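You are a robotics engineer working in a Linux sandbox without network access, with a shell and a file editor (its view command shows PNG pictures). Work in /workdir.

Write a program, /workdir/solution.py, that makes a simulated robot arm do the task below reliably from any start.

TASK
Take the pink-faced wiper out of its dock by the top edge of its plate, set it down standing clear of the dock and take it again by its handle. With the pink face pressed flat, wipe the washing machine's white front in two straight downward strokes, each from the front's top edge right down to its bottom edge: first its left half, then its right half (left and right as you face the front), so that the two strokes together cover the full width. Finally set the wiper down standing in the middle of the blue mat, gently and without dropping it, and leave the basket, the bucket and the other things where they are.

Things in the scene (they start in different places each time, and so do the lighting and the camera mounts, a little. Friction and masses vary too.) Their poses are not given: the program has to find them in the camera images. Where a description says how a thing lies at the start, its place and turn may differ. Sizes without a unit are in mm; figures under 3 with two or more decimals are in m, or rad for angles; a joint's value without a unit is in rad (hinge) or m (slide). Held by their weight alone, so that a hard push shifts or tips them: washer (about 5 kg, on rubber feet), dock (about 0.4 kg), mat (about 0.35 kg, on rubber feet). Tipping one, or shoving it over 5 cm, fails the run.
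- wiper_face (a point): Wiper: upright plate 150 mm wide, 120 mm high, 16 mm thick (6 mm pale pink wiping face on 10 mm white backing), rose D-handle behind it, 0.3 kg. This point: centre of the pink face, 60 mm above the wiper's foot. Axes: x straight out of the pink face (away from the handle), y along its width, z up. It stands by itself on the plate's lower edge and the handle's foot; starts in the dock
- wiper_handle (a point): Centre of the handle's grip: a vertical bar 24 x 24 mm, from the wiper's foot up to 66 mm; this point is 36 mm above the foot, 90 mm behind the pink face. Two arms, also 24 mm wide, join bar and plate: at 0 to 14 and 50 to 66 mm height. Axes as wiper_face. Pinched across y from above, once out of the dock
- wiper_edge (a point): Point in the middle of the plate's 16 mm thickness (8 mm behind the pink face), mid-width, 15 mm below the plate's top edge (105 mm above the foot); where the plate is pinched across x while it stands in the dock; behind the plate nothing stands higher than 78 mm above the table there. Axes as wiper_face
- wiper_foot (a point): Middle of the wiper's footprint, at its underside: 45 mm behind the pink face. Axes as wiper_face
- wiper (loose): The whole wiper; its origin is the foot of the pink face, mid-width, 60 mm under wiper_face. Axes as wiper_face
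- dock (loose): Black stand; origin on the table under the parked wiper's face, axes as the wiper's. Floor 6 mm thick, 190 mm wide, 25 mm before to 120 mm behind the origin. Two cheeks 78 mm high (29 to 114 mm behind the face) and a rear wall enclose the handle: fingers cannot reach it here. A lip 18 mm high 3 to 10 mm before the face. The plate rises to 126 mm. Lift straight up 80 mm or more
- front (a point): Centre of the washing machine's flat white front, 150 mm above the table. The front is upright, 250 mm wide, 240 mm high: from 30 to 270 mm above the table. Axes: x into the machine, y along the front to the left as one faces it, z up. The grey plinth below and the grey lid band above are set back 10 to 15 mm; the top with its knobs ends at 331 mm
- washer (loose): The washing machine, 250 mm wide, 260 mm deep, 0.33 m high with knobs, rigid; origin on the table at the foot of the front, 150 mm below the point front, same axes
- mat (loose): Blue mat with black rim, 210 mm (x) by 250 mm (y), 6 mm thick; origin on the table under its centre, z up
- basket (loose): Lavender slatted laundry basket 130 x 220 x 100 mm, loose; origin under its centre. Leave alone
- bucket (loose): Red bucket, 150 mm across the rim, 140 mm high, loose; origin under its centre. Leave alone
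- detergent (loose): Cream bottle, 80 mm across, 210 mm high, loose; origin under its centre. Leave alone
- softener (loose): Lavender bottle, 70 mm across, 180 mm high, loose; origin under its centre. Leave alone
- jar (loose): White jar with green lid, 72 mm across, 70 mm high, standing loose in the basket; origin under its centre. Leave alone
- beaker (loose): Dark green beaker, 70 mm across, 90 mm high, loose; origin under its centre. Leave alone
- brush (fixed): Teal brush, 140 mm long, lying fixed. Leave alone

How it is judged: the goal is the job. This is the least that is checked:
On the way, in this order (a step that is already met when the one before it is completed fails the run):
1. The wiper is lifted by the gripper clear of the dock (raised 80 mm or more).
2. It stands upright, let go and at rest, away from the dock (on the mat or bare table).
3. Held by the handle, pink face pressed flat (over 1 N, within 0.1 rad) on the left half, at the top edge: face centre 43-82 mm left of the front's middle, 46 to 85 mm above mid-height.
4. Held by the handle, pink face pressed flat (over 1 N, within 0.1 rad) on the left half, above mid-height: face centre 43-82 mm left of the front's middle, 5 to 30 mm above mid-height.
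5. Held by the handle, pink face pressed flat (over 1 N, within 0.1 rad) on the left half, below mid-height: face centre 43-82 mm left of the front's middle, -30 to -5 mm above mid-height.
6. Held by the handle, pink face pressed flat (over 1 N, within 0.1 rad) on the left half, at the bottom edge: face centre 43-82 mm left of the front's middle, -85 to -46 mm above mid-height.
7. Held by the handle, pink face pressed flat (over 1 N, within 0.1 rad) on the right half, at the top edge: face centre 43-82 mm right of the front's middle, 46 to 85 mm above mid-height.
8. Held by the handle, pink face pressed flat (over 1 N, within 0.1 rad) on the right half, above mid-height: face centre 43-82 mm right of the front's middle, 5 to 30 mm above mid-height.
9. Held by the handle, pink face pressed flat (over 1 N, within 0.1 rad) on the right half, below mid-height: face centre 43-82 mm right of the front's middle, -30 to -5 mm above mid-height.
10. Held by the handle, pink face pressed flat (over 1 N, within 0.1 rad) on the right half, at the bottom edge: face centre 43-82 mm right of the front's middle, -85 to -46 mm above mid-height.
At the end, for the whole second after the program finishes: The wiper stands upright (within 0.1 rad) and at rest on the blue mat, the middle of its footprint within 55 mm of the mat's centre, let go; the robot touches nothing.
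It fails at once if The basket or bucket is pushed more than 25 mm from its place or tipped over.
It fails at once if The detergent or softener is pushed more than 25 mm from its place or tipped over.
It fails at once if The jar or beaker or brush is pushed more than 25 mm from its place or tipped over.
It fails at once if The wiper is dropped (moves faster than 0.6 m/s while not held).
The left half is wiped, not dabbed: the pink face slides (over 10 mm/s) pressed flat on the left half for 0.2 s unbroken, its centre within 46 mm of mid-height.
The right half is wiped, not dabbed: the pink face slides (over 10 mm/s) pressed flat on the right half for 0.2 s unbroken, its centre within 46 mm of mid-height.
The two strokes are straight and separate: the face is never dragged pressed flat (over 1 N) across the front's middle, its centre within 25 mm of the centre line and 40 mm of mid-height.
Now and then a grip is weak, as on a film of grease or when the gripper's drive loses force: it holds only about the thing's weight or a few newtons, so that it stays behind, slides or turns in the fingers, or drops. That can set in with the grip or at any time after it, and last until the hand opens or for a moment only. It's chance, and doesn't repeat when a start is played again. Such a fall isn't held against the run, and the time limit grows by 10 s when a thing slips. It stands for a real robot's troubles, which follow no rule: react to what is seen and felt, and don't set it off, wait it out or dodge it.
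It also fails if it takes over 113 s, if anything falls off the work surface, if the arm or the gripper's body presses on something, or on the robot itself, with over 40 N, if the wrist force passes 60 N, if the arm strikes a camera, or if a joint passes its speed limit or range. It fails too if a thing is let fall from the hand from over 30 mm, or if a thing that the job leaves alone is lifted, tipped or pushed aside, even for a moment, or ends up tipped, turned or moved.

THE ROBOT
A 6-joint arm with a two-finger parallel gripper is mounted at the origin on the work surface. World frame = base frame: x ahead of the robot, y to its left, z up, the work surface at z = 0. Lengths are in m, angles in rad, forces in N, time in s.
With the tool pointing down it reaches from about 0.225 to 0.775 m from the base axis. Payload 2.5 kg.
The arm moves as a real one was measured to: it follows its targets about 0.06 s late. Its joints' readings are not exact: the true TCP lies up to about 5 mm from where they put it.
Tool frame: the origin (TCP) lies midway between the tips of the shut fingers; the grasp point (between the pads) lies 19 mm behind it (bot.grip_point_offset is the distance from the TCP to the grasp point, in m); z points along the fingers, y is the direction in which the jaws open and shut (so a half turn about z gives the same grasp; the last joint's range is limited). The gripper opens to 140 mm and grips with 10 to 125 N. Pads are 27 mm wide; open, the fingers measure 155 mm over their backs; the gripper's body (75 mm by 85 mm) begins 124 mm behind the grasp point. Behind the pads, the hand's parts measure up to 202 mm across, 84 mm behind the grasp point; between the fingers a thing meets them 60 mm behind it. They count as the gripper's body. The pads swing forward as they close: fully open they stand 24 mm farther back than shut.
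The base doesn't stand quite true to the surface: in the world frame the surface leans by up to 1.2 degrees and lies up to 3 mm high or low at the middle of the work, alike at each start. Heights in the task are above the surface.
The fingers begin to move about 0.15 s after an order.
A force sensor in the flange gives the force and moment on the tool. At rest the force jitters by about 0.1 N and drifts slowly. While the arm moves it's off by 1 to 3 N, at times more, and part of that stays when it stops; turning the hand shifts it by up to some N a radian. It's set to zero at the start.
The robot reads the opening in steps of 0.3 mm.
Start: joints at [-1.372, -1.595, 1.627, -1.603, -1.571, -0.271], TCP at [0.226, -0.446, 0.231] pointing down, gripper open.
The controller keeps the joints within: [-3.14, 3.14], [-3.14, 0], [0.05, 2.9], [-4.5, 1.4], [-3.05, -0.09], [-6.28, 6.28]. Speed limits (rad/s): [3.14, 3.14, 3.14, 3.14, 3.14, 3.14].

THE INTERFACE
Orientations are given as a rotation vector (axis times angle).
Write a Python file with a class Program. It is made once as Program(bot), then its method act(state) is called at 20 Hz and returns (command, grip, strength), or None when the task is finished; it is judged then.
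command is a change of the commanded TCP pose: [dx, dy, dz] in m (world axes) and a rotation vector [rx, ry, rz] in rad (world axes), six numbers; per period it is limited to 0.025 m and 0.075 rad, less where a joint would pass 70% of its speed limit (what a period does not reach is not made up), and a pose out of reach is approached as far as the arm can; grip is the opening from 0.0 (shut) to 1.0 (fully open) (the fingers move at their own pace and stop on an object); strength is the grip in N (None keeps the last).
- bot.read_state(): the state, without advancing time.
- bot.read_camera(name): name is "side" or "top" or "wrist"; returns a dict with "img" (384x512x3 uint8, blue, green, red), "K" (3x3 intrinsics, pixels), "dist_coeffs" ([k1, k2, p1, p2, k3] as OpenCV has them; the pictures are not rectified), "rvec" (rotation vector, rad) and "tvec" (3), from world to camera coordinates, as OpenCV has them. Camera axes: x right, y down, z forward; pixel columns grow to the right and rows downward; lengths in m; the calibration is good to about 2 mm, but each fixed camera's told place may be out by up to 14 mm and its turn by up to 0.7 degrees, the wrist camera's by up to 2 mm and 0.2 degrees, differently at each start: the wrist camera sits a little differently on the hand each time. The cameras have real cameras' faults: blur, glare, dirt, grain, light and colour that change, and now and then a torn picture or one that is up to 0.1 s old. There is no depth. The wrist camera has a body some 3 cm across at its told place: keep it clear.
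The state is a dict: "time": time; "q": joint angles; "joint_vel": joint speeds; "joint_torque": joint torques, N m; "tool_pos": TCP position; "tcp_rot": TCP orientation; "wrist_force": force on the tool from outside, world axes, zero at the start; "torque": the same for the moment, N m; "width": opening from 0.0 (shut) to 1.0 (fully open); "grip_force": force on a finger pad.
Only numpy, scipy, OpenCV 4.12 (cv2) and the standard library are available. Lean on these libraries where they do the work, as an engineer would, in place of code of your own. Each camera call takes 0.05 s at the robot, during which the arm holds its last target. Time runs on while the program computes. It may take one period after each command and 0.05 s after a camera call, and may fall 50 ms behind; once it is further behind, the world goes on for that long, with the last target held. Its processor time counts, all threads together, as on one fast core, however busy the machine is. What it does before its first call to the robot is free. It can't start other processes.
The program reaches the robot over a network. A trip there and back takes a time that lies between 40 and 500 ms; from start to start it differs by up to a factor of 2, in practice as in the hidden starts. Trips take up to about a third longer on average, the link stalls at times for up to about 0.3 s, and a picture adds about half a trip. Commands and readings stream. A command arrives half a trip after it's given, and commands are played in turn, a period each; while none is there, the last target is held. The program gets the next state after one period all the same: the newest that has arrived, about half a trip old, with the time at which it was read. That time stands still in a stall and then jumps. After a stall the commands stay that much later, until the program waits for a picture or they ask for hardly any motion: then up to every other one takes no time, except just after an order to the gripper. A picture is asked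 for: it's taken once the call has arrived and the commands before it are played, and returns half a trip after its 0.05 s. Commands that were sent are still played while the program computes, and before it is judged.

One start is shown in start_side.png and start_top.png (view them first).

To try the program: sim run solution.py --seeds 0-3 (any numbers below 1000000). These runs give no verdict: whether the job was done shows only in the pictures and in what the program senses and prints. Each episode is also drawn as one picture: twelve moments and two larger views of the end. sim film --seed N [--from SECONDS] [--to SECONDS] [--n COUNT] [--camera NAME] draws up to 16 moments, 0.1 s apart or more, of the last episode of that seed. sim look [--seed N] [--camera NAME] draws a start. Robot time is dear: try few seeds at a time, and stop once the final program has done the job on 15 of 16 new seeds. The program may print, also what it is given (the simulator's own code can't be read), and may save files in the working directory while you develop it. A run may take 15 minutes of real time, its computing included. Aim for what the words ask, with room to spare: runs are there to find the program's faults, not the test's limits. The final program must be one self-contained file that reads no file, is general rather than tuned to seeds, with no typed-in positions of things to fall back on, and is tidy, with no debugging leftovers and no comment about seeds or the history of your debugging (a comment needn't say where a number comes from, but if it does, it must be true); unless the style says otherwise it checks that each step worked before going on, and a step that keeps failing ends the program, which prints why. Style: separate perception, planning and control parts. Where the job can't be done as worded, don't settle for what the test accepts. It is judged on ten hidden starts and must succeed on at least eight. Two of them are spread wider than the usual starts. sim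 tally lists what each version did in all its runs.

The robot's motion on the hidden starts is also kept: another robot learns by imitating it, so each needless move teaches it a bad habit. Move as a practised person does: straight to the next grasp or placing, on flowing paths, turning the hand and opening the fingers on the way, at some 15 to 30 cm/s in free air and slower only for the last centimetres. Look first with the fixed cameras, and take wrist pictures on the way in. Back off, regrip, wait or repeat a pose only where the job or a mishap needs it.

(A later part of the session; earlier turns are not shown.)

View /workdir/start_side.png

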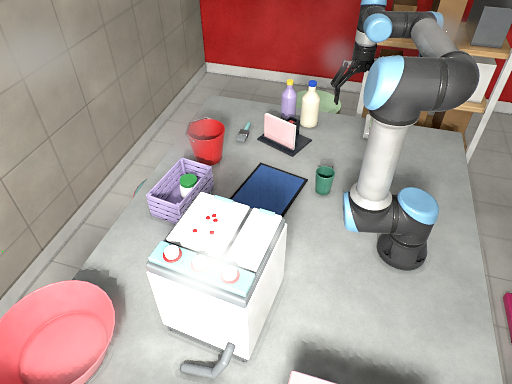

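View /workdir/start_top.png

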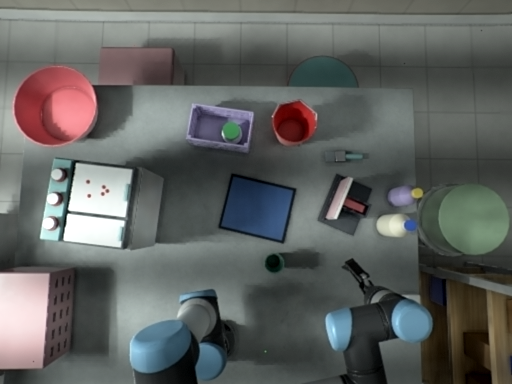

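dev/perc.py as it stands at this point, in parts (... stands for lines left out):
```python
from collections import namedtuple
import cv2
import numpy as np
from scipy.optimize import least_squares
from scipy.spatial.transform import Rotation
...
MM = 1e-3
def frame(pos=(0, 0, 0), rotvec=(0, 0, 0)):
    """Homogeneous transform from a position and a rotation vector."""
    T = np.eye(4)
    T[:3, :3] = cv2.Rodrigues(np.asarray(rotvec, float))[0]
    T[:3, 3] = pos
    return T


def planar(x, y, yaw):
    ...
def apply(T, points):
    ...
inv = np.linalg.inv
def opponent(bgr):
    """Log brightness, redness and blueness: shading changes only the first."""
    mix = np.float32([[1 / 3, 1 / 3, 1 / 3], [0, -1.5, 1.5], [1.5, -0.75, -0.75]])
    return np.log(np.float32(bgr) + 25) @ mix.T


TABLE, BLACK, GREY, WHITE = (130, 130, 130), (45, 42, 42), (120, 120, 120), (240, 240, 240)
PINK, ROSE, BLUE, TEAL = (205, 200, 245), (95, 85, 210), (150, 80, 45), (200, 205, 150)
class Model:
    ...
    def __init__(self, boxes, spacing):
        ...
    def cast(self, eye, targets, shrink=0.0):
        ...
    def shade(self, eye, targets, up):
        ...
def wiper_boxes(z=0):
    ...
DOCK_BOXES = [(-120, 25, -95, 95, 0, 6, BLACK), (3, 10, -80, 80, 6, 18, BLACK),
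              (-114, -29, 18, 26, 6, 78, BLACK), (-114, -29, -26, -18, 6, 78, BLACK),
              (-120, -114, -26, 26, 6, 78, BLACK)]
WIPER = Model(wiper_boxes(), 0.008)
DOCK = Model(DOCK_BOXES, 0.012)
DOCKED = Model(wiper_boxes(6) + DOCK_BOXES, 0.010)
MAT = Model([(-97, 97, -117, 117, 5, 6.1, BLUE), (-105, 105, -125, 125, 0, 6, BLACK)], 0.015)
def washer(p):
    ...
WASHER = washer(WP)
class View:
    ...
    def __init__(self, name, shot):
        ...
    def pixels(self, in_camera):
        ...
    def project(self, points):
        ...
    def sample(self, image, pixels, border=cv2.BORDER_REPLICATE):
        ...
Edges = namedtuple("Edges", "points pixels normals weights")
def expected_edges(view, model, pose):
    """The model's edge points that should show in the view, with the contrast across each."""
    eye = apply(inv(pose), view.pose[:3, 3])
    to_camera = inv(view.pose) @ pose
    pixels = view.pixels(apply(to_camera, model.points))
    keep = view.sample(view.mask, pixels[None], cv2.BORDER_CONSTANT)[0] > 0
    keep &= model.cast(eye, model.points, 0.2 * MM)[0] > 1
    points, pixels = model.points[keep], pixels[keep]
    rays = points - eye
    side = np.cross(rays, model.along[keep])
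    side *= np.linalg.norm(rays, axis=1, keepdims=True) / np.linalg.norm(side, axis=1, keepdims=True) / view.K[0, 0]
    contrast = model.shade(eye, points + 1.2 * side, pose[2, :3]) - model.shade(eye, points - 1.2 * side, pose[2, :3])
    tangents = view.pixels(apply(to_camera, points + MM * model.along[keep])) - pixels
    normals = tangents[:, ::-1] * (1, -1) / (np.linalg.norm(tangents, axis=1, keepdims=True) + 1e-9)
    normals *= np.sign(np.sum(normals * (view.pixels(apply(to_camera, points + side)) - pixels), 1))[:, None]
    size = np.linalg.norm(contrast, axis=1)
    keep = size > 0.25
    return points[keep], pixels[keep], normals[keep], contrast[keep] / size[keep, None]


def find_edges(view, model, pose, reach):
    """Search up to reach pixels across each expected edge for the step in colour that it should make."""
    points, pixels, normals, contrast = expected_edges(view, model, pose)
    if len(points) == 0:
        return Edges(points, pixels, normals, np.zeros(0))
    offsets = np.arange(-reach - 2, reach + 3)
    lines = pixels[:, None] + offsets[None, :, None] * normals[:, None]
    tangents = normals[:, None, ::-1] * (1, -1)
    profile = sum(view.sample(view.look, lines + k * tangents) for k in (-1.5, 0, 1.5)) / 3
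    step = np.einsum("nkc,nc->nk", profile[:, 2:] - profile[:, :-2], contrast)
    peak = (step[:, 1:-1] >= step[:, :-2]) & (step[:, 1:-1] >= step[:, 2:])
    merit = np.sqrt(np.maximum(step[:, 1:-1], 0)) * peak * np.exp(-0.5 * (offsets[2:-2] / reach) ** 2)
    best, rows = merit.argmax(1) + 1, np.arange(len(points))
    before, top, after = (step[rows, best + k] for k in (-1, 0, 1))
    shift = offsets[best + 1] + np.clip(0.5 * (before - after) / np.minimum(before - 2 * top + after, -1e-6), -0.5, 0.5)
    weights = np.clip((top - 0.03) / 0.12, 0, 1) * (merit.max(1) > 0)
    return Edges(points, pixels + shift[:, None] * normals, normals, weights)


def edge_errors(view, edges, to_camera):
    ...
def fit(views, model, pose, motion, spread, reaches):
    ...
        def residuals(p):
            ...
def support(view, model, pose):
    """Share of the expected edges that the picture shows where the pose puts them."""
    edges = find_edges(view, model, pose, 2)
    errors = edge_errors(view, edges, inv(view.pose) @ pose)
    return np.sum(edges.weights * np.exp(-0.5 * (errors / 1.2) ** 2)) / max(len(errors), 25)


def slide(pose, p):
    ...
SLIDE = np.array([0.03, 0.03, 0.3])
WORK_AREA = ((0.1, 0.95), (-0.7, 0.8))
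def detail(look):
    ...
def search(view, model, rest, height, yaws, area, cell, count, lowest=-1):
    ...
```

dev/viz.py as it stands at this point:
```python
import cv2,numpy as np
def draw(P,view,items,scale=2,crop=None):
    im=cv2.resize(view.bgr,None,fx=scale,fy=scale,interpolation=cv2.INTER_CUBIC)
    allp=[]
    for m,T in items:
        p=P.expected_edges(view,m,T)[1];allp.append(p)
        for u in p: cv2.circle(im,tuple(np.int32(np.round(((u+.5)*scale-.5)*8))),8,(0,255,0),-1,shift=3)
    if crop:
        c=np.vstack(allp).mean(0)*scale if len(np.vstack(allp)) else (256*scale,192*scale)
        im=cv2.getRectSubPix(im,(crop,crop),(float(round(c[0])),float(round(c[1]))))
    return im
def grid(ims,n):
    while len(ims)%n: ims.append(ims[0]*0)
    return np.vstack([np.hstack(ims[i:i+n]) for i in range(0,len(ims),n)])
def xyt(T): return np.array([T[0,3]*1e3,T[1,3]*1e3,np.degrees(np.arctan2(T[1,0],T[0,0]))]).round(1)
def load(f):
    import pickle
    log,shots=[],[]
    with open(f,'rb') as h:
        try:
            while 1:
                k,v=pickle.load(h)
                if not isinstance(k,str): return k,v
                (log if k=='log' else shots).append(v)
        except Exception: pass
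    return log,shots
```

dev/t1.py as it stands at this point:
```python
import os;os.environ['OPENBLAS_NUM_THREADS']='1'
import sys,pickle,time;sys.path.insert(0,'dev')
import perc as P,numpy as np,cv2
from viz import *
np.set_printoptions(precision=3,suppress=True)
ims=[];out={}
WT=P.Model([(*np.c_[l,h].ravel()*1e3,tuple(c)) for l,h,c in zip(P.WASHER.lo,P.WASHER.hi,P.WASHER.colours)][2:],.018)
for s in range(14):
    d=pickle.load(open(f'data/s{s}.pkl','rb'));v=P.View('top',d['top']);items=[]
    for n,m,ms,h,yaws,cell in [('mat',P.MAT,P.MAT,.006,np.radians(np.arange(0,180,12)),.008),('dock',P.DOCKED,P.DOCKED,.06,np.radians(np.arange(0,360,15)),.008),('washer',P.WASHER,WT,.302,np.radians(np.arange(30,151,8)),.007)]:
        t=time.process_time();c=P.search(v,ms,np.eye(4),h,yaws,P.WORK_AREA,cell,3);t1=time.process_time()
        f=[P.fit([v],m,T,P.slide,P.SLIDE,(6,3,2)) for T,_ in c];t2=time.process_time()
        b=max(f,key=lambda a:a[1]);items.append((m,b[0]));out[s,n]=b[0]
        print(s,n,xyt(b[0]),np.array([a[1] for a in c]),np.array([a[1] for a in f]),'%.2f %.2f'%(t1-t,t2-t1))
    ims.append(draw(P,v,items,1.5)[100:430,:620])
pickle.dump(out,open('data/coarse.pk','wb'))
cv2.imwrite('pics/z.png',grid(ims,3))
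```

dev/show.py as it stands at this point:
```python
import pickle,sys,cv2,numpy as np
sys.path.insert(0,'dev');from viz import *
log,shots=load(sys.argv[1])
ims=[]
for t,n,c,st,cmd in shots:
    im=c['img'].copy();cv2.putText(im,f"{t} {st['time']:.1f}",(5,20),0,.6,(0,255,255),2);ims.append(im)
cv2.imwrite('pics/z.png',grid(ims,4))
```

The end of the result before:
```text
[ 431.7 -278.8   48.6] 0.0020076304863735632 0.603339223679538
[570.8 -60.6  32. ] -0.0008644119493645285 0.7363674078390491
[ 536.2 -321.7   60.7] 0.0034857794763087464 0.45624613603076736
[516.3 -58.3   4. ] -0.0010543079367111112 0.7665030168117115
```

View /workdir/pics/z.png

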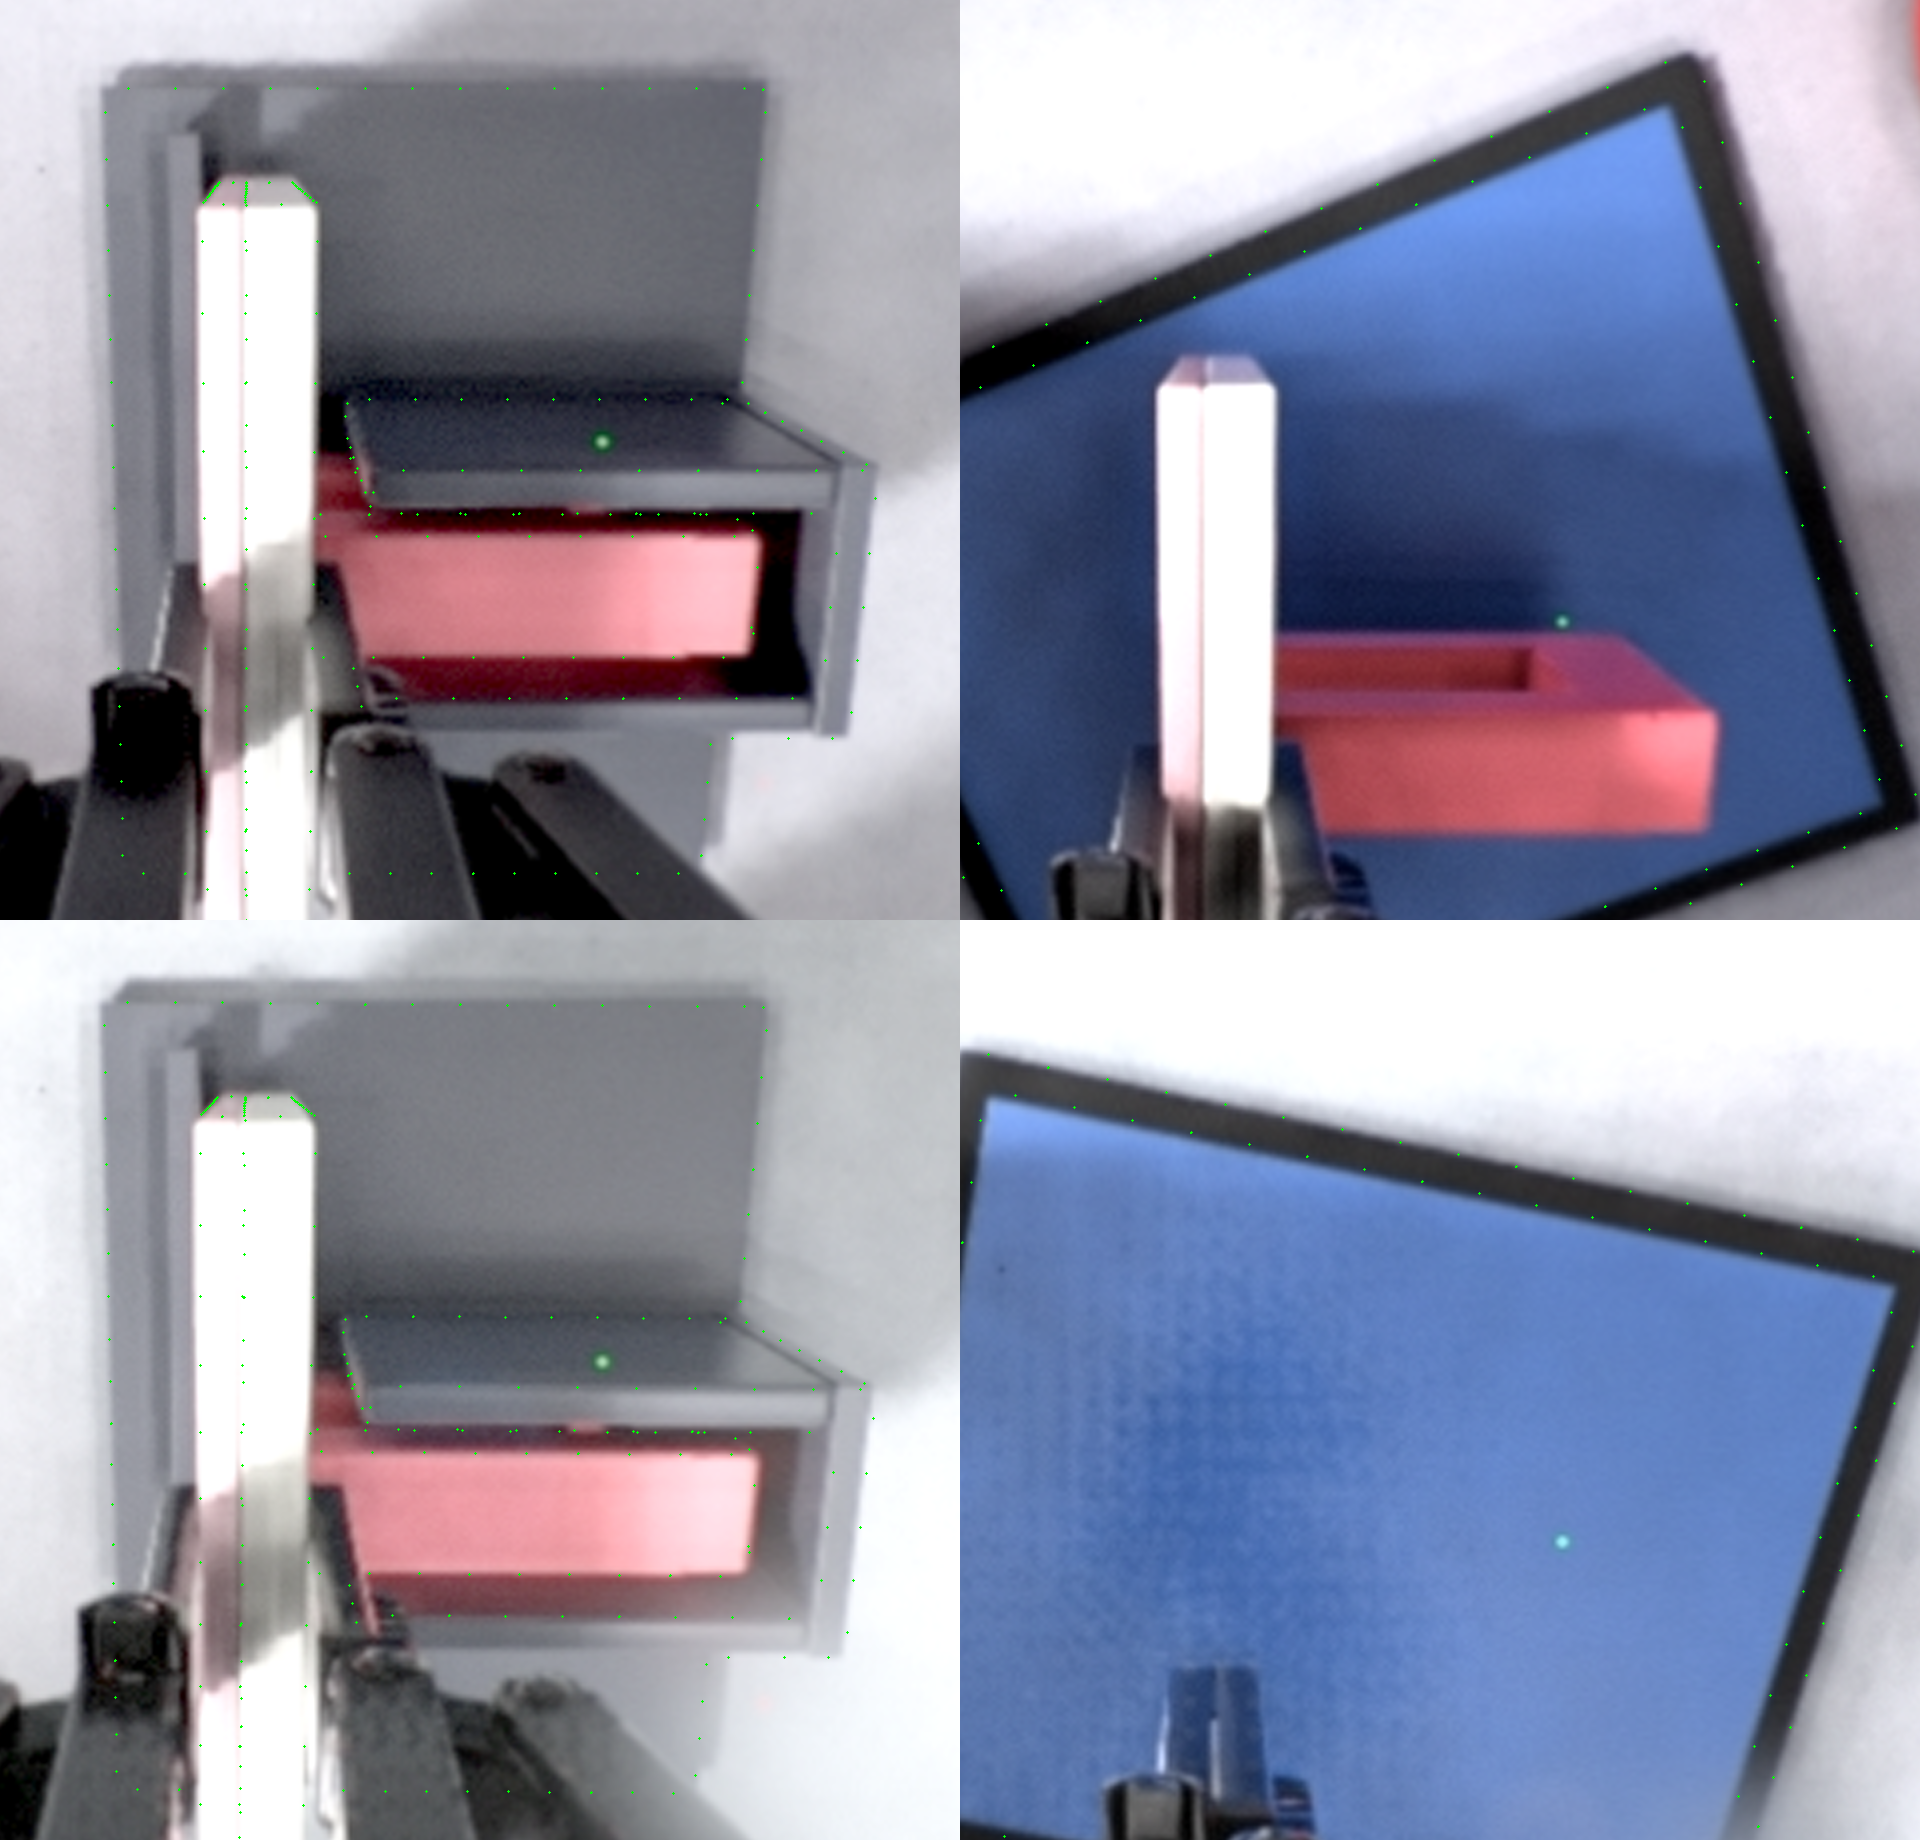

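```bash
cd /workdir; cat > dev/perc.py <<'E'
import copy
from collections import namedtuple

import cv2
import numpy as np
from numpy.linalg import inv, norm

cv2.setNumThreads(1)
MM = 1e-3


class Failure(Exception):
    """The job cannot go on."""


# ================================================================== geometry

def frame(pos=(0, 0, 0), rotvec=(0, 0, 0)):
    """Homogeneous transform from a position and a rotation vector."""
    T = np.eye(4)
    T[:3, :3] = cv2.Rodrigues(np.asarray(rotvec, float))[0]
    T[:3, 3] = pos
    return T


def planar(x, y, yaw):
    return frame((x, y, 0), (0, 0, yaw))


def apply(T, points):
    return np.asarray(points) @ T[:3, :3].T + T[:3, 3]


def raised(T, height):
    return frame((0, 0, height)) @ T


def heading(T):
    return np.arctan2(T[1, 0], T[0, 0])


# ================================================================ perception

OPPONENT = np.float32([[1 / 3, 1 / 3, 1 / 3], [0, -1.5, 1.5], [1.5, -0.75, -0.75]]).T
TABLE, BLACK, GREY, WHITE = (130, 130, 130), (45, 42, 42), (120, 120, 120), (240, 240, 240)
PINK, ROSE, BLUE, TEAL = (205, 200, 245), (95, 85, 210), (150, 80, 45), (200, 205, 150)


def opponent(bgr):
    """Log brightness, redness and blueness: shading changes only the first."""
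    return np.log(np.float32(bgr) + 25) @ OPPONENT


class Model:
    """A thing made of coloured boxes (x0, x1, y0, y1, z0, z1 in mm, colour), with points along their edges."""

    def __init__(self, boxes, spacing=0.02):
        spans = np.array([b[:6] for b in boxes], float) * MM
        self.lo, self.hi = spans[:, 0::2], spans[:, 1::2]
        self.colours = np.array([b[6] for b in boxes] + [TABLE], float)
        self.corners = np.array([[[x, y, z] for x in s[:2] for y in s[2:4] for z in s[4:]] for s in spans])
        self.centre = (self.lo.min(0) + self.hi.max(0)) / 2
        self.radius = norm(self.hi.max(0) - self.centre)
        points, steps = [], []
        for corners in self.corners:
            for a, b in ((a, a | bit) for bit in (1, 2, 4) for a in range(8) if not a & bit):
                count = int(np.ceil(norm(corners[b] - corners[a]) / spacing))
                step = (corners[b] - corners[a]) / count
                points += [corners[a] + (k + 0.5) * step for k in range(count)]
                steps += [step] * count
        self.points, self.steps = np.array(points), np.array(steps)

    def cast(self, eye, targets, shrink=0.0):
        """First hit of each ray from eye to targets: share of the way, box (-1 for none), axis of the face."""
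        scale = np.float32(1 / (targets - eye + 1e-12)).T[:, None, :]
        a = np.float32(self.lo + shrink - eye).T[:, :, None] * scale
        b = np.float32(self.hi - shrink - eye).T[:, :, None] * scale
        near = np.minimum(a, b)
        enter = near.max(0)
        enter[(enter > np.maximum(a, b).min(0)) | (enter < 0)] = np.inf
        box, rays = enter.argmin(0), np.arange(len(targets))
        share = enter[box, rays]
        return share, np.where(np.isfinite(share), box, -1), near[:, box, rays].argmax(0)

    def shade(self, eye, targets, up):
        """Expected opponent colour along rays; upright faces get less light."""
        _, box, axis = self.cast(eye, targets)
        light = np.where(box < 0, 1.0, 0.65 + 0.35 * np.abs(up)[axis])
        return opponent(self.colours[box] * light[:, None])


def wiper_boxes(z=0):
    return [(-6, 0, -75, 75, z, z + 120, PINK), (-16, -6, -75, 75, z, z + 120, WHITE),
            (-102, -16, -12, 12, z + 50, z + 66, ROSE), (-102, -16, -12, 12, z, z + 14, ROSE),
            (-102, -78, -12, 12, z + 14, z + 50, ROSE)]


DOCK_BOXES = [(-120, 25, -95, 95, 0, 6, BLACK), (3, 10, -80, 80, 6, 18, BLACK),
              (-114, -29, 19, 26, 6, 78, BLACK), (-114, -29, -26, -19, 6, 78, BLACK),
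              (-120, -114, -26, 26, 6, 78, BLACK)]
WIPER = Model(wiper_boxes(), 0.007)
DOCK = Model(DOCK_BOXES, 0.012)
DOCKED = Model(wiper_boxes(6) + DOCK_BOXES, 0.010)
MAT = Model([(-95, 95, -115, 115, 5, 6.1, BLUE), (-105, 105, -125, 125, 0, 6, BLACK)], 0.012)
def washer_boxes(p):
    return [(0, 260, -125, 125, 30, 270, WHITE), (12, p['p1'], -p['pw'], p['pw'], 0, 30, GREY),
                (p['b0'], p['b1'], -p['bw'], p['bw'], 270, p['bz'], GREY),
                (p['l0'], p['l1'], -p['lw'], p['g0'], p['bz'], p['lz'], WHITE), (p['l0'], p['l1'], p['g1'], p['lw'], p['bz'], p['lz'], WHITE),
                (p['t0'], p['t1'], -p['tw'], p['tw'], p['bz'], p['tz'], TEAL)]
WP=dict(p1=250,pw=118,b0=10,b1=258,bw=123,bz=296,l0=18,l1=194,lw=117,g0=28,g1=37,lz=302,t0=200,t1=255,tw=120,tz=312)
KNOBS=[(215,243,y-14,y+14,310,328,WHITE) for y in (-72,0,72)]
WASHER = Model(washer_boxes(WP),.015)
WASHER_TOP = Model(washer_boxes(WP)[2:]+KNOBS)


class View:
    """One rectified picture with the camera's told pose, and a mask of the pixels worth using."""

    def __init__(self, name, shot, opening=0.0):
        self.name, self.K = name, shot["K"]
        self.pose = inv(frame(shot["tvec"], shot["rvec"]))
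        self.bgr = cv2.GaussianBlur(np.float32(cv2.undistort(shot["img"], self.K, shot["dist_coeffs"])), (0, 0), 0.7)
        self.mask = np.zeros(self.bgr.shape[:2], np.uint8)
        self.mask[5:-5, 5:-5] = 1
        if name == "wrist":
            finger = np.array([(-4, 206), (24, 206), (42, 240), (80, 252), (235, 384), (0, 384)]) + (opening * 750, 0)
            for side in (-1, 1):
                cv2.fillPoly(self.mask, [np.int32(finger * (side, 1) + (self.K[0, 2], 0))], 0)

    def pixels(self, in_camera):
        return in_camera[:, :2] / np.maximum(in_camera[:, 2:], 0.01) * self.K.diagonal()[:2] + self.K[:2, 2]

    def project(self, points):
        return self.pixels(apply(inv(self.pose), points))

    def behind(self, model, pose):
        """This view without the pixels that a thing hides."""
        view = copy.copy(self)
        hidden = np.zeros_like(self.mask)
        for corners in model.corners:
            cv2.fillConvexPoly(hidden, cv2.convexHull(np.int32(self.project(apply(pose, corners)))), 1)
        view.mask = self.mask & (1 - cv2.dilate(hidden, np.ones((9, 9), np.uint8)))
        return view


def sample(image, pixels):
    return cv2.remap(image, np.float32(pixels), None, cv2.INTER_LINEAR, borderMode=cv2.BORDER_REPLICATE)


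Edges = namedtuple("Edges", "points pixels normals weights lengths")


def expected_edges(view, model, pose):
    """The model's edge points that should show in the view, with the contrast across each."""
    eye, to_camera = apply(inv(pose), view.pose[:3, 3]), inv(view.pose) @ pose
    pixels = view.pixels(apply(to_camera, model.points))
    keep = (sample(view.mask, pixels[None])[0] > 0) & (model.cast(eye, model.points, 0.2 * MM)[0] > 1)
    points, steps, pixels = model.points[keep], model.steps[keep], pixels[keep]
    aside = np.cross(points - eye, steps)
    aside *= 1.2 * norm(points - eye, axis=1, keepdims=True) / norm(aside, axis=1, keepdims=True) / view.K[0, 0]
    contrast = model.shade(eye, points + aside, pose[2, :3]) - model.shade(eye, points - aside, pose[2, :3])
    tangents = view.pixels(apply(to_camera, points + steps)) - pixels
    lengths, size = norm(tangents, axis=1), norm(contrast, axis=1)
    normals = tangents[:, ::-1] * (-1, 1) / (lengths[:, None] + 1e-9)
    keep = size > 0.25
    return points[keep], pixels[keep], normals[keep], np.minimum(lengths[keep] / 6, 1), contrast[keep] / size[keep, None]


def find_edges(view, model, pose, reach):
    """Search up to reach pixels across each expected edge for the step in colour that it should make."""
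    points, pixels, normals, lengths, contrast = expected_edges(view, model, pose)
    if len(points) == 0:
        return Edges(points, pixels, normals, lengths, lengths)
    offsets = np.arange(-reach - 2, reach + 3)
    lines = pixels[:, None] + offsets[None, :, None] * normals[:, None]
    tangents = normals[:, None, ::-1] * (1, -1)
    profile = sum(sample(view.bgr, lines + k * tangents) for k in (-1.5, 0, 1.5)) / 3 + 25
    profile = profile / profile.mean(1, keepdims=True) @ OPPONENT
    step = np.einsum("nkc,nc->nk", profile[:, 2:] - profile[:, :-2], contrast)
    peak = (step[:, 1:-1] >= step[:, :-2]) & (step[:, 1:-1] >= step[:, 2:])
    merit = np.sqrt(np.maximum(step[:, 1:-1], 0)) * peak * np.exp(-0.5 * (offsets[2:-2] / reach) ** 2)
    best, rows = merit.argmax(1) + 1, np.arange(len(points))
    before, top, after = (step[rows, best + k] for k in (-1, 0, 1))
    shift = offsets[best + 1] + np.clip(0.5 * (before - after) / np.minimum(before - 2 * top + after, -1e-6), -0.5, 0.5)
    weights = np.clip((top - 0.02) / 0.1, 0, 1) * (merit.max(1) > 0) * lengths
    return Edges(points, pixels + shift[:, None] * normals, normals, weights, lengths)


def edge_errors(view, camera, edges, pose):
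    """Pixel error of each edge point, and a function giving its derivative by a motion of the thing in some frame."""
    world = apply(pose, edges.points)
    seen = apply(inv(camera), world)
    errors = np.sum((view.pixels(seen) - edges.pixels) * edges.normals, 1)
    slope = edges.normals * view.K[0, 0] / seen[:, 2:]
    slope = np.c_[slope, -np.sum(slope * seen[:, :2], 1) / seen[:, 2]] @ camera[:3, :3].T
    return errors, lambda T: np.c_[slope @ T[:3, :3], np.cross(world - T[:3, 3], slope) @ T[:3, :3]]


def robust_step(errors, jacobian, weights, params, spread, tolerance):
    """One reweighted Gauss-Newton step, with a prior that holds the parameters within about spread of zero."""
    weighted = jacobian.T * weights / (1 + (errors / tolerance) ** 2) ** 2 / 1.5
    return params - np.linalg.solve(weighted @ jacobian + np.diag(spread ** -2), weighted @ errors + params / spread ** 2)


def support(view, model, pose):
    """Share of the expected edges that the picture shows where the pose puts them."""
    edges = find_edges(view, model, pose, 2)
    errors, _ = edge_errors(view, view.pose, edges, pose)
    return np.sum(edges.weights * np.exp(-0.5 * (errors / 1.3) ** 2)) / max(edges.lengths.sum(), 20)


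Fit = namedtuple("Fit", "support pose")


def fit(view, model, pose, spread, reaches, pivot=None):
    """Fit a pose to a view's edges. spread is how far it may shift and turn along the axes of pivot."""
    pivot = frame(apply(pose, model.centre)) if pivot is None else pivot
    start, params = inv(pivot) @ pose, np.zeros(6)
    for reach in reaches:
        edges = find_edges(view, model, pose, reach)
        for tolerance in (reach + 1, 0.6 * reach + 0.5, 0.4 * reach + 0.7):
            errors, derivative = edge_errors(view, view.pose, edges, pose)
            params = robust_step(errors, derivative(pivot @ frame(params[:3])), edges.weights, params, spread, tolerance)
            pose = pivot @ frame(params[:3], params[3:]) @ start
    return Fit(support(view, model, pose), pose)


def best_fit(fits):
    return max(fits, key=lambda f: f.support)


def search(view, model, rest, height, yaws, area, cell, count=1):
    """Likely poses of a thing resting in an area: template matching on the picture mapped onto a level plane."""
    def detail(look):
        return look - cv2.GaussianBlur(look, (0, 0), 5)

    def plane(xs, ys):
        return np.stack(np.meshgrid(xs, ys, [height], indexing="ij"), -1).reshape(-1, 3)

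    half = int(0.85 * model.radius / cell) + 1
    span = np.arange(-half, half + 1) * cell
    xs, ys = (np.arange(a - half * cell, b + half * cell, cell) for a, b in area)
    image = detail(opponent(sample(view.bgr, view.project(plane(xs, ys)).reshape(len(xs), len(ys), 2))))
    eye, patch = view.pose[:3, 3] - (xs.mean(), ys.mean(), 0), plane(span, span)
    rest = frame(-apply(rest, model.centre) * (1, 1, 0)) @ rest
    scores = []
    for yaw in yaws:
        back = inv(planar(0, 0, yaw) @ rest)
        template = model.shade(apply(back, eye), apply(back, patch), rest[2, :3]).reshape(len(span), len(span), 3)
        scores.append(cv2.matchTemplate(image, detail(cv2.GaussianBlur(template, (0, 0), 0.8)), cv2.TM_CCOEFF_NORMED))
    scores, found = np.array(scores), []
    for _ in range(count):
        k, i, j = np.unravel_index(scores.argmax(), scores.shape)
        found.append(Fit(scores[k, i, j], planar(xs[i + half], ys[j + half], yaws[k]) @ rest))
        scores[max(k - 1, 0):k + 2, max(i - 4, 0):i + 5, max(j - 4, 0):j + 5] = -1
    return found


def around(point, radius):
    return [(c - radius, c + radius) for c in point[:2]]


def turn_steps(degrees, start=0, stop=360):
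    return np.radians(np.arange(start, stop, degrees))


WORK_AREA = ((0.2, 0.95), (-0.7, 0.7))
SEEN_FROM_AFAR = np.array([0.02, 0.02, 0.008, 0.01, 0.01, 0.2])
ON_SURFACE = np.array([0.02, 0.02, 0.002, 0.004, 0.004, 0.2])


class Scene:
    """Joint estimate of the things that stay put, the lean of the surface and the errors of the cameras."""

    MIDDLE = frame((0.5, 0, 0))
    SURFACE = np.array([1e-6, 1e-6, 0.002, 0.01, 0.01, 1e-6])
    THING = np.array([0.1, 0.1, 1e-6, 1e-6, 1e-6, 1.0])
    FIXED_CAMERA = np.array([0.007] * 3 + [0.006] * 3)
    WRIST_CAMERA = np.array([0.001] * 3 + [0.002] * 3)

    def __init__(self):
        self.spread, self.params = {"surface": self.SURFACE}, {"surface": np.zeros(6)}
        self.first, self.sightings = {}, []

    def change(self, key):
        params = self.params.get(key, np.zeros(6))
        return frame(params[:3], params[3:])

    @property
    def surface(self):
        """From coordinates on the surface to the world."""
        return self.MIDDLE @ self.change("surface") @ inv(self.MIDDLE)

    def pose(self, name):
        return self.surface @ self.first[name] @ self.change(name)

    def corrected(self, view):
        """A fixed camera's view with the error of its told pose taken out."""
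        view = copy.copy(view)
        view.pose = view.pose @ self.change(view.name)
        return view

    def add(self, name, view, model, pose):
        """Take in a thing's edges as a view shows them at a fitted pose."""
        camera = len(self.sightings) if view.name == "wrist" else view.name
        self.first.setdefault(name, planar(*pose[:2, 3], heading(pose)))
        for key, spread in ((name, self.THING), (camera, self.WRIST_CAMERA if view.name == "wrist" else self.FIXED_CAMERA)):
            self.spread[key] = spread
            self.params.setdefault(key, np.zeros(6))
        self.sightings.append((name, camera, view, find_edges(view, model, pose, 2)))

    def adjust(self):
        keys = list(self.params)
        spread = np.concatenate([self.spread[k] for k in keys])
        weights = np.concatenate([s[3].weights for s in self.sightings])
        for tolerance in (100, 10, 3, 2):
            errors, rows = [], []
            for name, camera_key, view, edges in self.sightings:
                camera, pose = view.pose @ self.change(camera_key), self.pose(name)
                error, derivative = edge_errors(view, camera, edges, pose)
                row = np.zeros((len(error), len(keys), 6))
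                row[:, 0], row[:, keys.index(name)] = derivative(self.MIDDLE), derivative(pose)
                row[:, keys.index(camera_key)] = -derivative(camera)
                errors.append(error)
                rows.append(row.reshape(len(error), -1))
            params = np.concatenate([self.params[k] for k in keys])
            params = robust_step(np.concatenate(errors), np.vstack(rows), weights, params, spread, tolerance)
            self.params = dict(zip(keys, params.reshape(-1, 6)))
E
python3 - <<'E'
s=open('/workdir/dev/viz.py').read()
s=s.replace("im=cv2.resize(view.bgr,","im=cv2.resize(np.uint8(view.bgr)-np.uint8(view.bgr*.25*(view.mask==0)[...,None]),").replace("),8,(0,255,0)","),11,(0,255,0)")
open('/workdir/dev/viz.py','w').write(s)
E
cat > dev/t3.py <<'E'
import os;os.environ['OPENBLAS_NUM_THREADS']='1'
import sys,pickle,time;sys.path.insert(0,'dev')
import perc as P,numpy as np,cv2
from viz import *
np.set_printoptions(precision=3,suppress=True,linewidth=200)
ims=[];out={}
co=pickle.load(open('data/coarse.pk','rb'))
for s in range(14):
    d=pickle.load(open(f'data/s{s}.pkl','rb'));r=[]
    for cam in ('top','side'):
        v=P.View(cam,d[cam]);t=time.process_time()
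        c=P.search(v,P.WASHER_TOP,np.eye(4),.302,P.turn_steps(10),P.WORK_AREA,.009,3);t1=time.process_time()
        f=[P.fit(v,P.WASHER,a.pose,P.SEEN_FROM_AFAR,(6,3,2)) for a in c];t2=time.process_time()
        b=P.best_fit(f);out[s,cam,'washer']=b
        print(s,cam,xyt(b.pose),np.array([a[0] for a in c]),np.array([a[0] for a in f]),'%.2f %.2f'%(t1-t,t2-t1),end='  ')
        for n,m in(('dock',P.DOCKED),('mat',P.MAT)):
            w=v.behind(P.WASHER,b.pose);g=P.fit(w,m,co[s,n],P.SEEN_FROM_AFAR,(8,5,3,2));out[s,cam,n]=g;print(n,xyt(g.pose),'%.2f'%g.support,end=' ')
        print()
        if cam=='side' and s<12: ims.append(draw(P,v,[(P.WASHER,b.pose),(P.DOCKED,out[s,cam,'dock'].pose)],2)[200:,200:680])
pickle.dump(out,open('data/fits.pk','wb'))
cv2.imwrite('pics/z.png',grid(ims,4))
E
python3 dev/t3.py
```

View /workdir/pics/z.png

```text
0 top [614.6 250.4 110.6] [0.519 0.402 0.394] [0.786 0.124 0.219] 0.34 0.09  dock [ 412.8 -274.    63.8] 0.85 mat [571.7 -96.4 161.9] 0.88 
0 side [615.2 227.2 110.2] [0.395 0.371 0.368] [0.566 0.202 0.183] 0.33 0.09  dock [ 415.6 -284.8   62.7] 0.62 mat [ 575.6 -109.   161.7] 0.97 
1 top [433.5 167.7  83. ] [0.436 0.373 0.37 ] [0.692 0.138 0.153] 0.31 0.08  dock [ 415.3 -373.8   81.7] 0.84 mat [531.9 -27.6 -13. ] 0.87 
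1 side [ 722.1 -601.1  174.9] [0.523 0.511 0.504] [0.22  0.246 0.23 ] 0.33 0.09  dock [ 408.8 -357.7   81.8] 0.80 mat [519.9 -11.6 -12.4] 0.23 
2 top [406.8 277.   85.6] [0.533 0.393 0.385] [0.738 0.25  0.254] 0.34 0.09  dock [ 613.2 -263.1   43.5] 0.77 mat [441.9 -40.2 167.2] 0.88 
2 side [411.8 255.9  85.6] [0.373 0.317 0.309] [0.674 0.431 0.125] 0.33 0.08  dock [ 618.  -249.3   42.8] 0.94 mat [447.5 -25.4 167. ] 0.99 
3 top [521.3 153.7  99.9] [0.523 0.362 0.361] [0.654 0.34  0.148] 0.32 0.09  dock [ 434.1 -285.7   49.7] 0.79 mat [569.2 -66.1  32.2] 0.81 
3 side [ 712.9 -634.8  179.8] [0.435 0.414 0.403] [0.2   0.2   0.177] 0.33 0.09  dock [ 438.  -276.2   48.3] 0.88 mat [583.8 -55.4  28. ] 0.30 
4 top [627.2 156.3  84.9] [0.557 0.385 0.365] [0.705 0.242 0.152] 0.31 0.09  dock [ 391.9 -261.    49.7] 0.81 mat [ 601.  -121.2  152.5] 0.97 
4 side [621.6 139.5  85.6] [0.464 0.388 0.378] [0.665 0.217 0.193] 0.33 0.08  dock [ 397.7 -254.    49.4] 0.87 mat [ 604.7 -112.8  153.2] 0.97 
5 top [488.7 281.9  90.5] [0.605 0.425 0.386] [0.712 0.362 0.132] 0.33 0.08  dock [ 562.1 -397.6   42.3] 0.75 mat [485.2  51.   21.7] 0.87 
5 side [ 969.1 -386.  -149.6] [0.376 0.354 0.35 ] [0.085 0.17  0.094] 0.34 0.08  dock [ 568.5 -387.3   42.9] 0.79 mat [488.7  59.4  22.5] 0.63 
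6 top [578.2 112.3  94.1] [0.494 0.401 0.381] [0.767 0.115 0.265] 0.34 0.09  dock [ 553.5 -361.4   59.2] 0.77 mat [596.7 -81.4  24.7] 0.96 
6 side [579.6 111.1  93.6] [0.414 0.331 0.324] [0.674 0.533 0.196] 0.34 0.09  dock [ 553.9 -350.9   58. ] 0.89 mat [602.2 -72.1  23.8] 0.56 
7 top [577.4 153.6  90. ] [0.583 0.443 0.364] [0.753 0.448 0.252] 0.34 0.08  dock [ 469.7 -383.2   87.8] 0.86 mat [ 435.2 -105.   159. ] 0.91 
7 side [180.3 568.4 -80.6] [0.339 0.323 0.32 ] [0.065 0.049 0.054] 0.34 0.08  dock [ 474.4 -368.2   87.9] 0.68 mat [440.1 -89.8 158.9] 0.84 
8 top [449.6 153.9 105.4] [0.537 0.388 0.354] [0.639 0.316 0.201] 0.33 0.08  dock [ 537.3 -326.4   61.3] 0.76 mat [516.3 -61.    4.2] 0.98 
8 side [444.5 142.9 106.3] [0.441 0.346 0.319] [0.549 0.096 0.316] 0.33 0.07  dock [ 530.8 -333.4   60.7] 0.89 mat [511.1 -72.4   4.3] 0.67 
9 top [597.9 147.7 105.2] [0.431 0.343 0.318] [0.642 0.413 0.08 ] 0.32 0.08  dock [ 591.4 -287.6   92.1] 0.73 mat [502.  -23.7  13.8] 0.96 
9 side [580.1 163.2 106. ] [0.495 0.442 0.428] [0.659 0.257 0.169] 0.31 0.08  dock [ 579.  -262.1   93. ] 0.86 mat [488.3   0.3  14.6] 0.96 
10 top [512.8 190.9  87.2] [0.504 0.383 0.326] [0.719 0.401 0.249] 0.27 0.08  dock [ 518.8 -387.8   88.2] 0.88 mat [ 601.3 -160.8   15.9] 0.93 
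10 side [519.5 177.3  87.6] [0.481 0.445 0.445] [0.685 0.241 0.244] 0.31 0.08  dock [ 526.9 -370.6   88.3] 0.86 mat [ 609.2 -143.    16.2] 0.99 
11 top [373.8 537.5 -17.2] [0.358 0.349 0.333] [0.053 0.078 0.1  ] 0.25 0.07  dock [ 517.7 -439.6   47.8] 0.69 mat [563.8 -87.1  23.7] 0.89 
11 side [473.6  95.6  84.6] [0.413 0.371 0.351] [0.637 0.164 0.087] 0.30 0.07  dock [ 554.5 -436.    47.3] 0.89 mat [568.6 -97.6  25.9] 0.15 
12 top [518.2 236.1  87.8] [0.594 0.471 0.375] [0.735 0.371 0.234] 0.33 0.09  dock [ 429.4 -257.5   46.3] 0.80 mat [481.2  -4.2  18.2] 0.97 
12 side [524.4 206.7  88.7] [0.49  0.388 0.381] [0.689 0.182 0.199] 0.28 0.06  dock [ 438.4 -257.5   46.7] 0.69 mat [487.9  -6.7  18.9] 0.98 
13 top [548.8 126.4  90.4] [0.616 0.468 0.376] [0.685 0.361 0.154] 0.25 0.08  dock [ 465.7 -377.1   40.1] 0.82 mat [ 536.6 -147.7  172.8] 0.96 
13 side [520.9 111.9  90.4] [0.483 0.399 0.373] [0.611 0.173 0.171] 0.24 0.07  dock [ 444.1 -384.4   39.8] 0.84 mat [ 513.1 -158.7  173. ] 0.99
```

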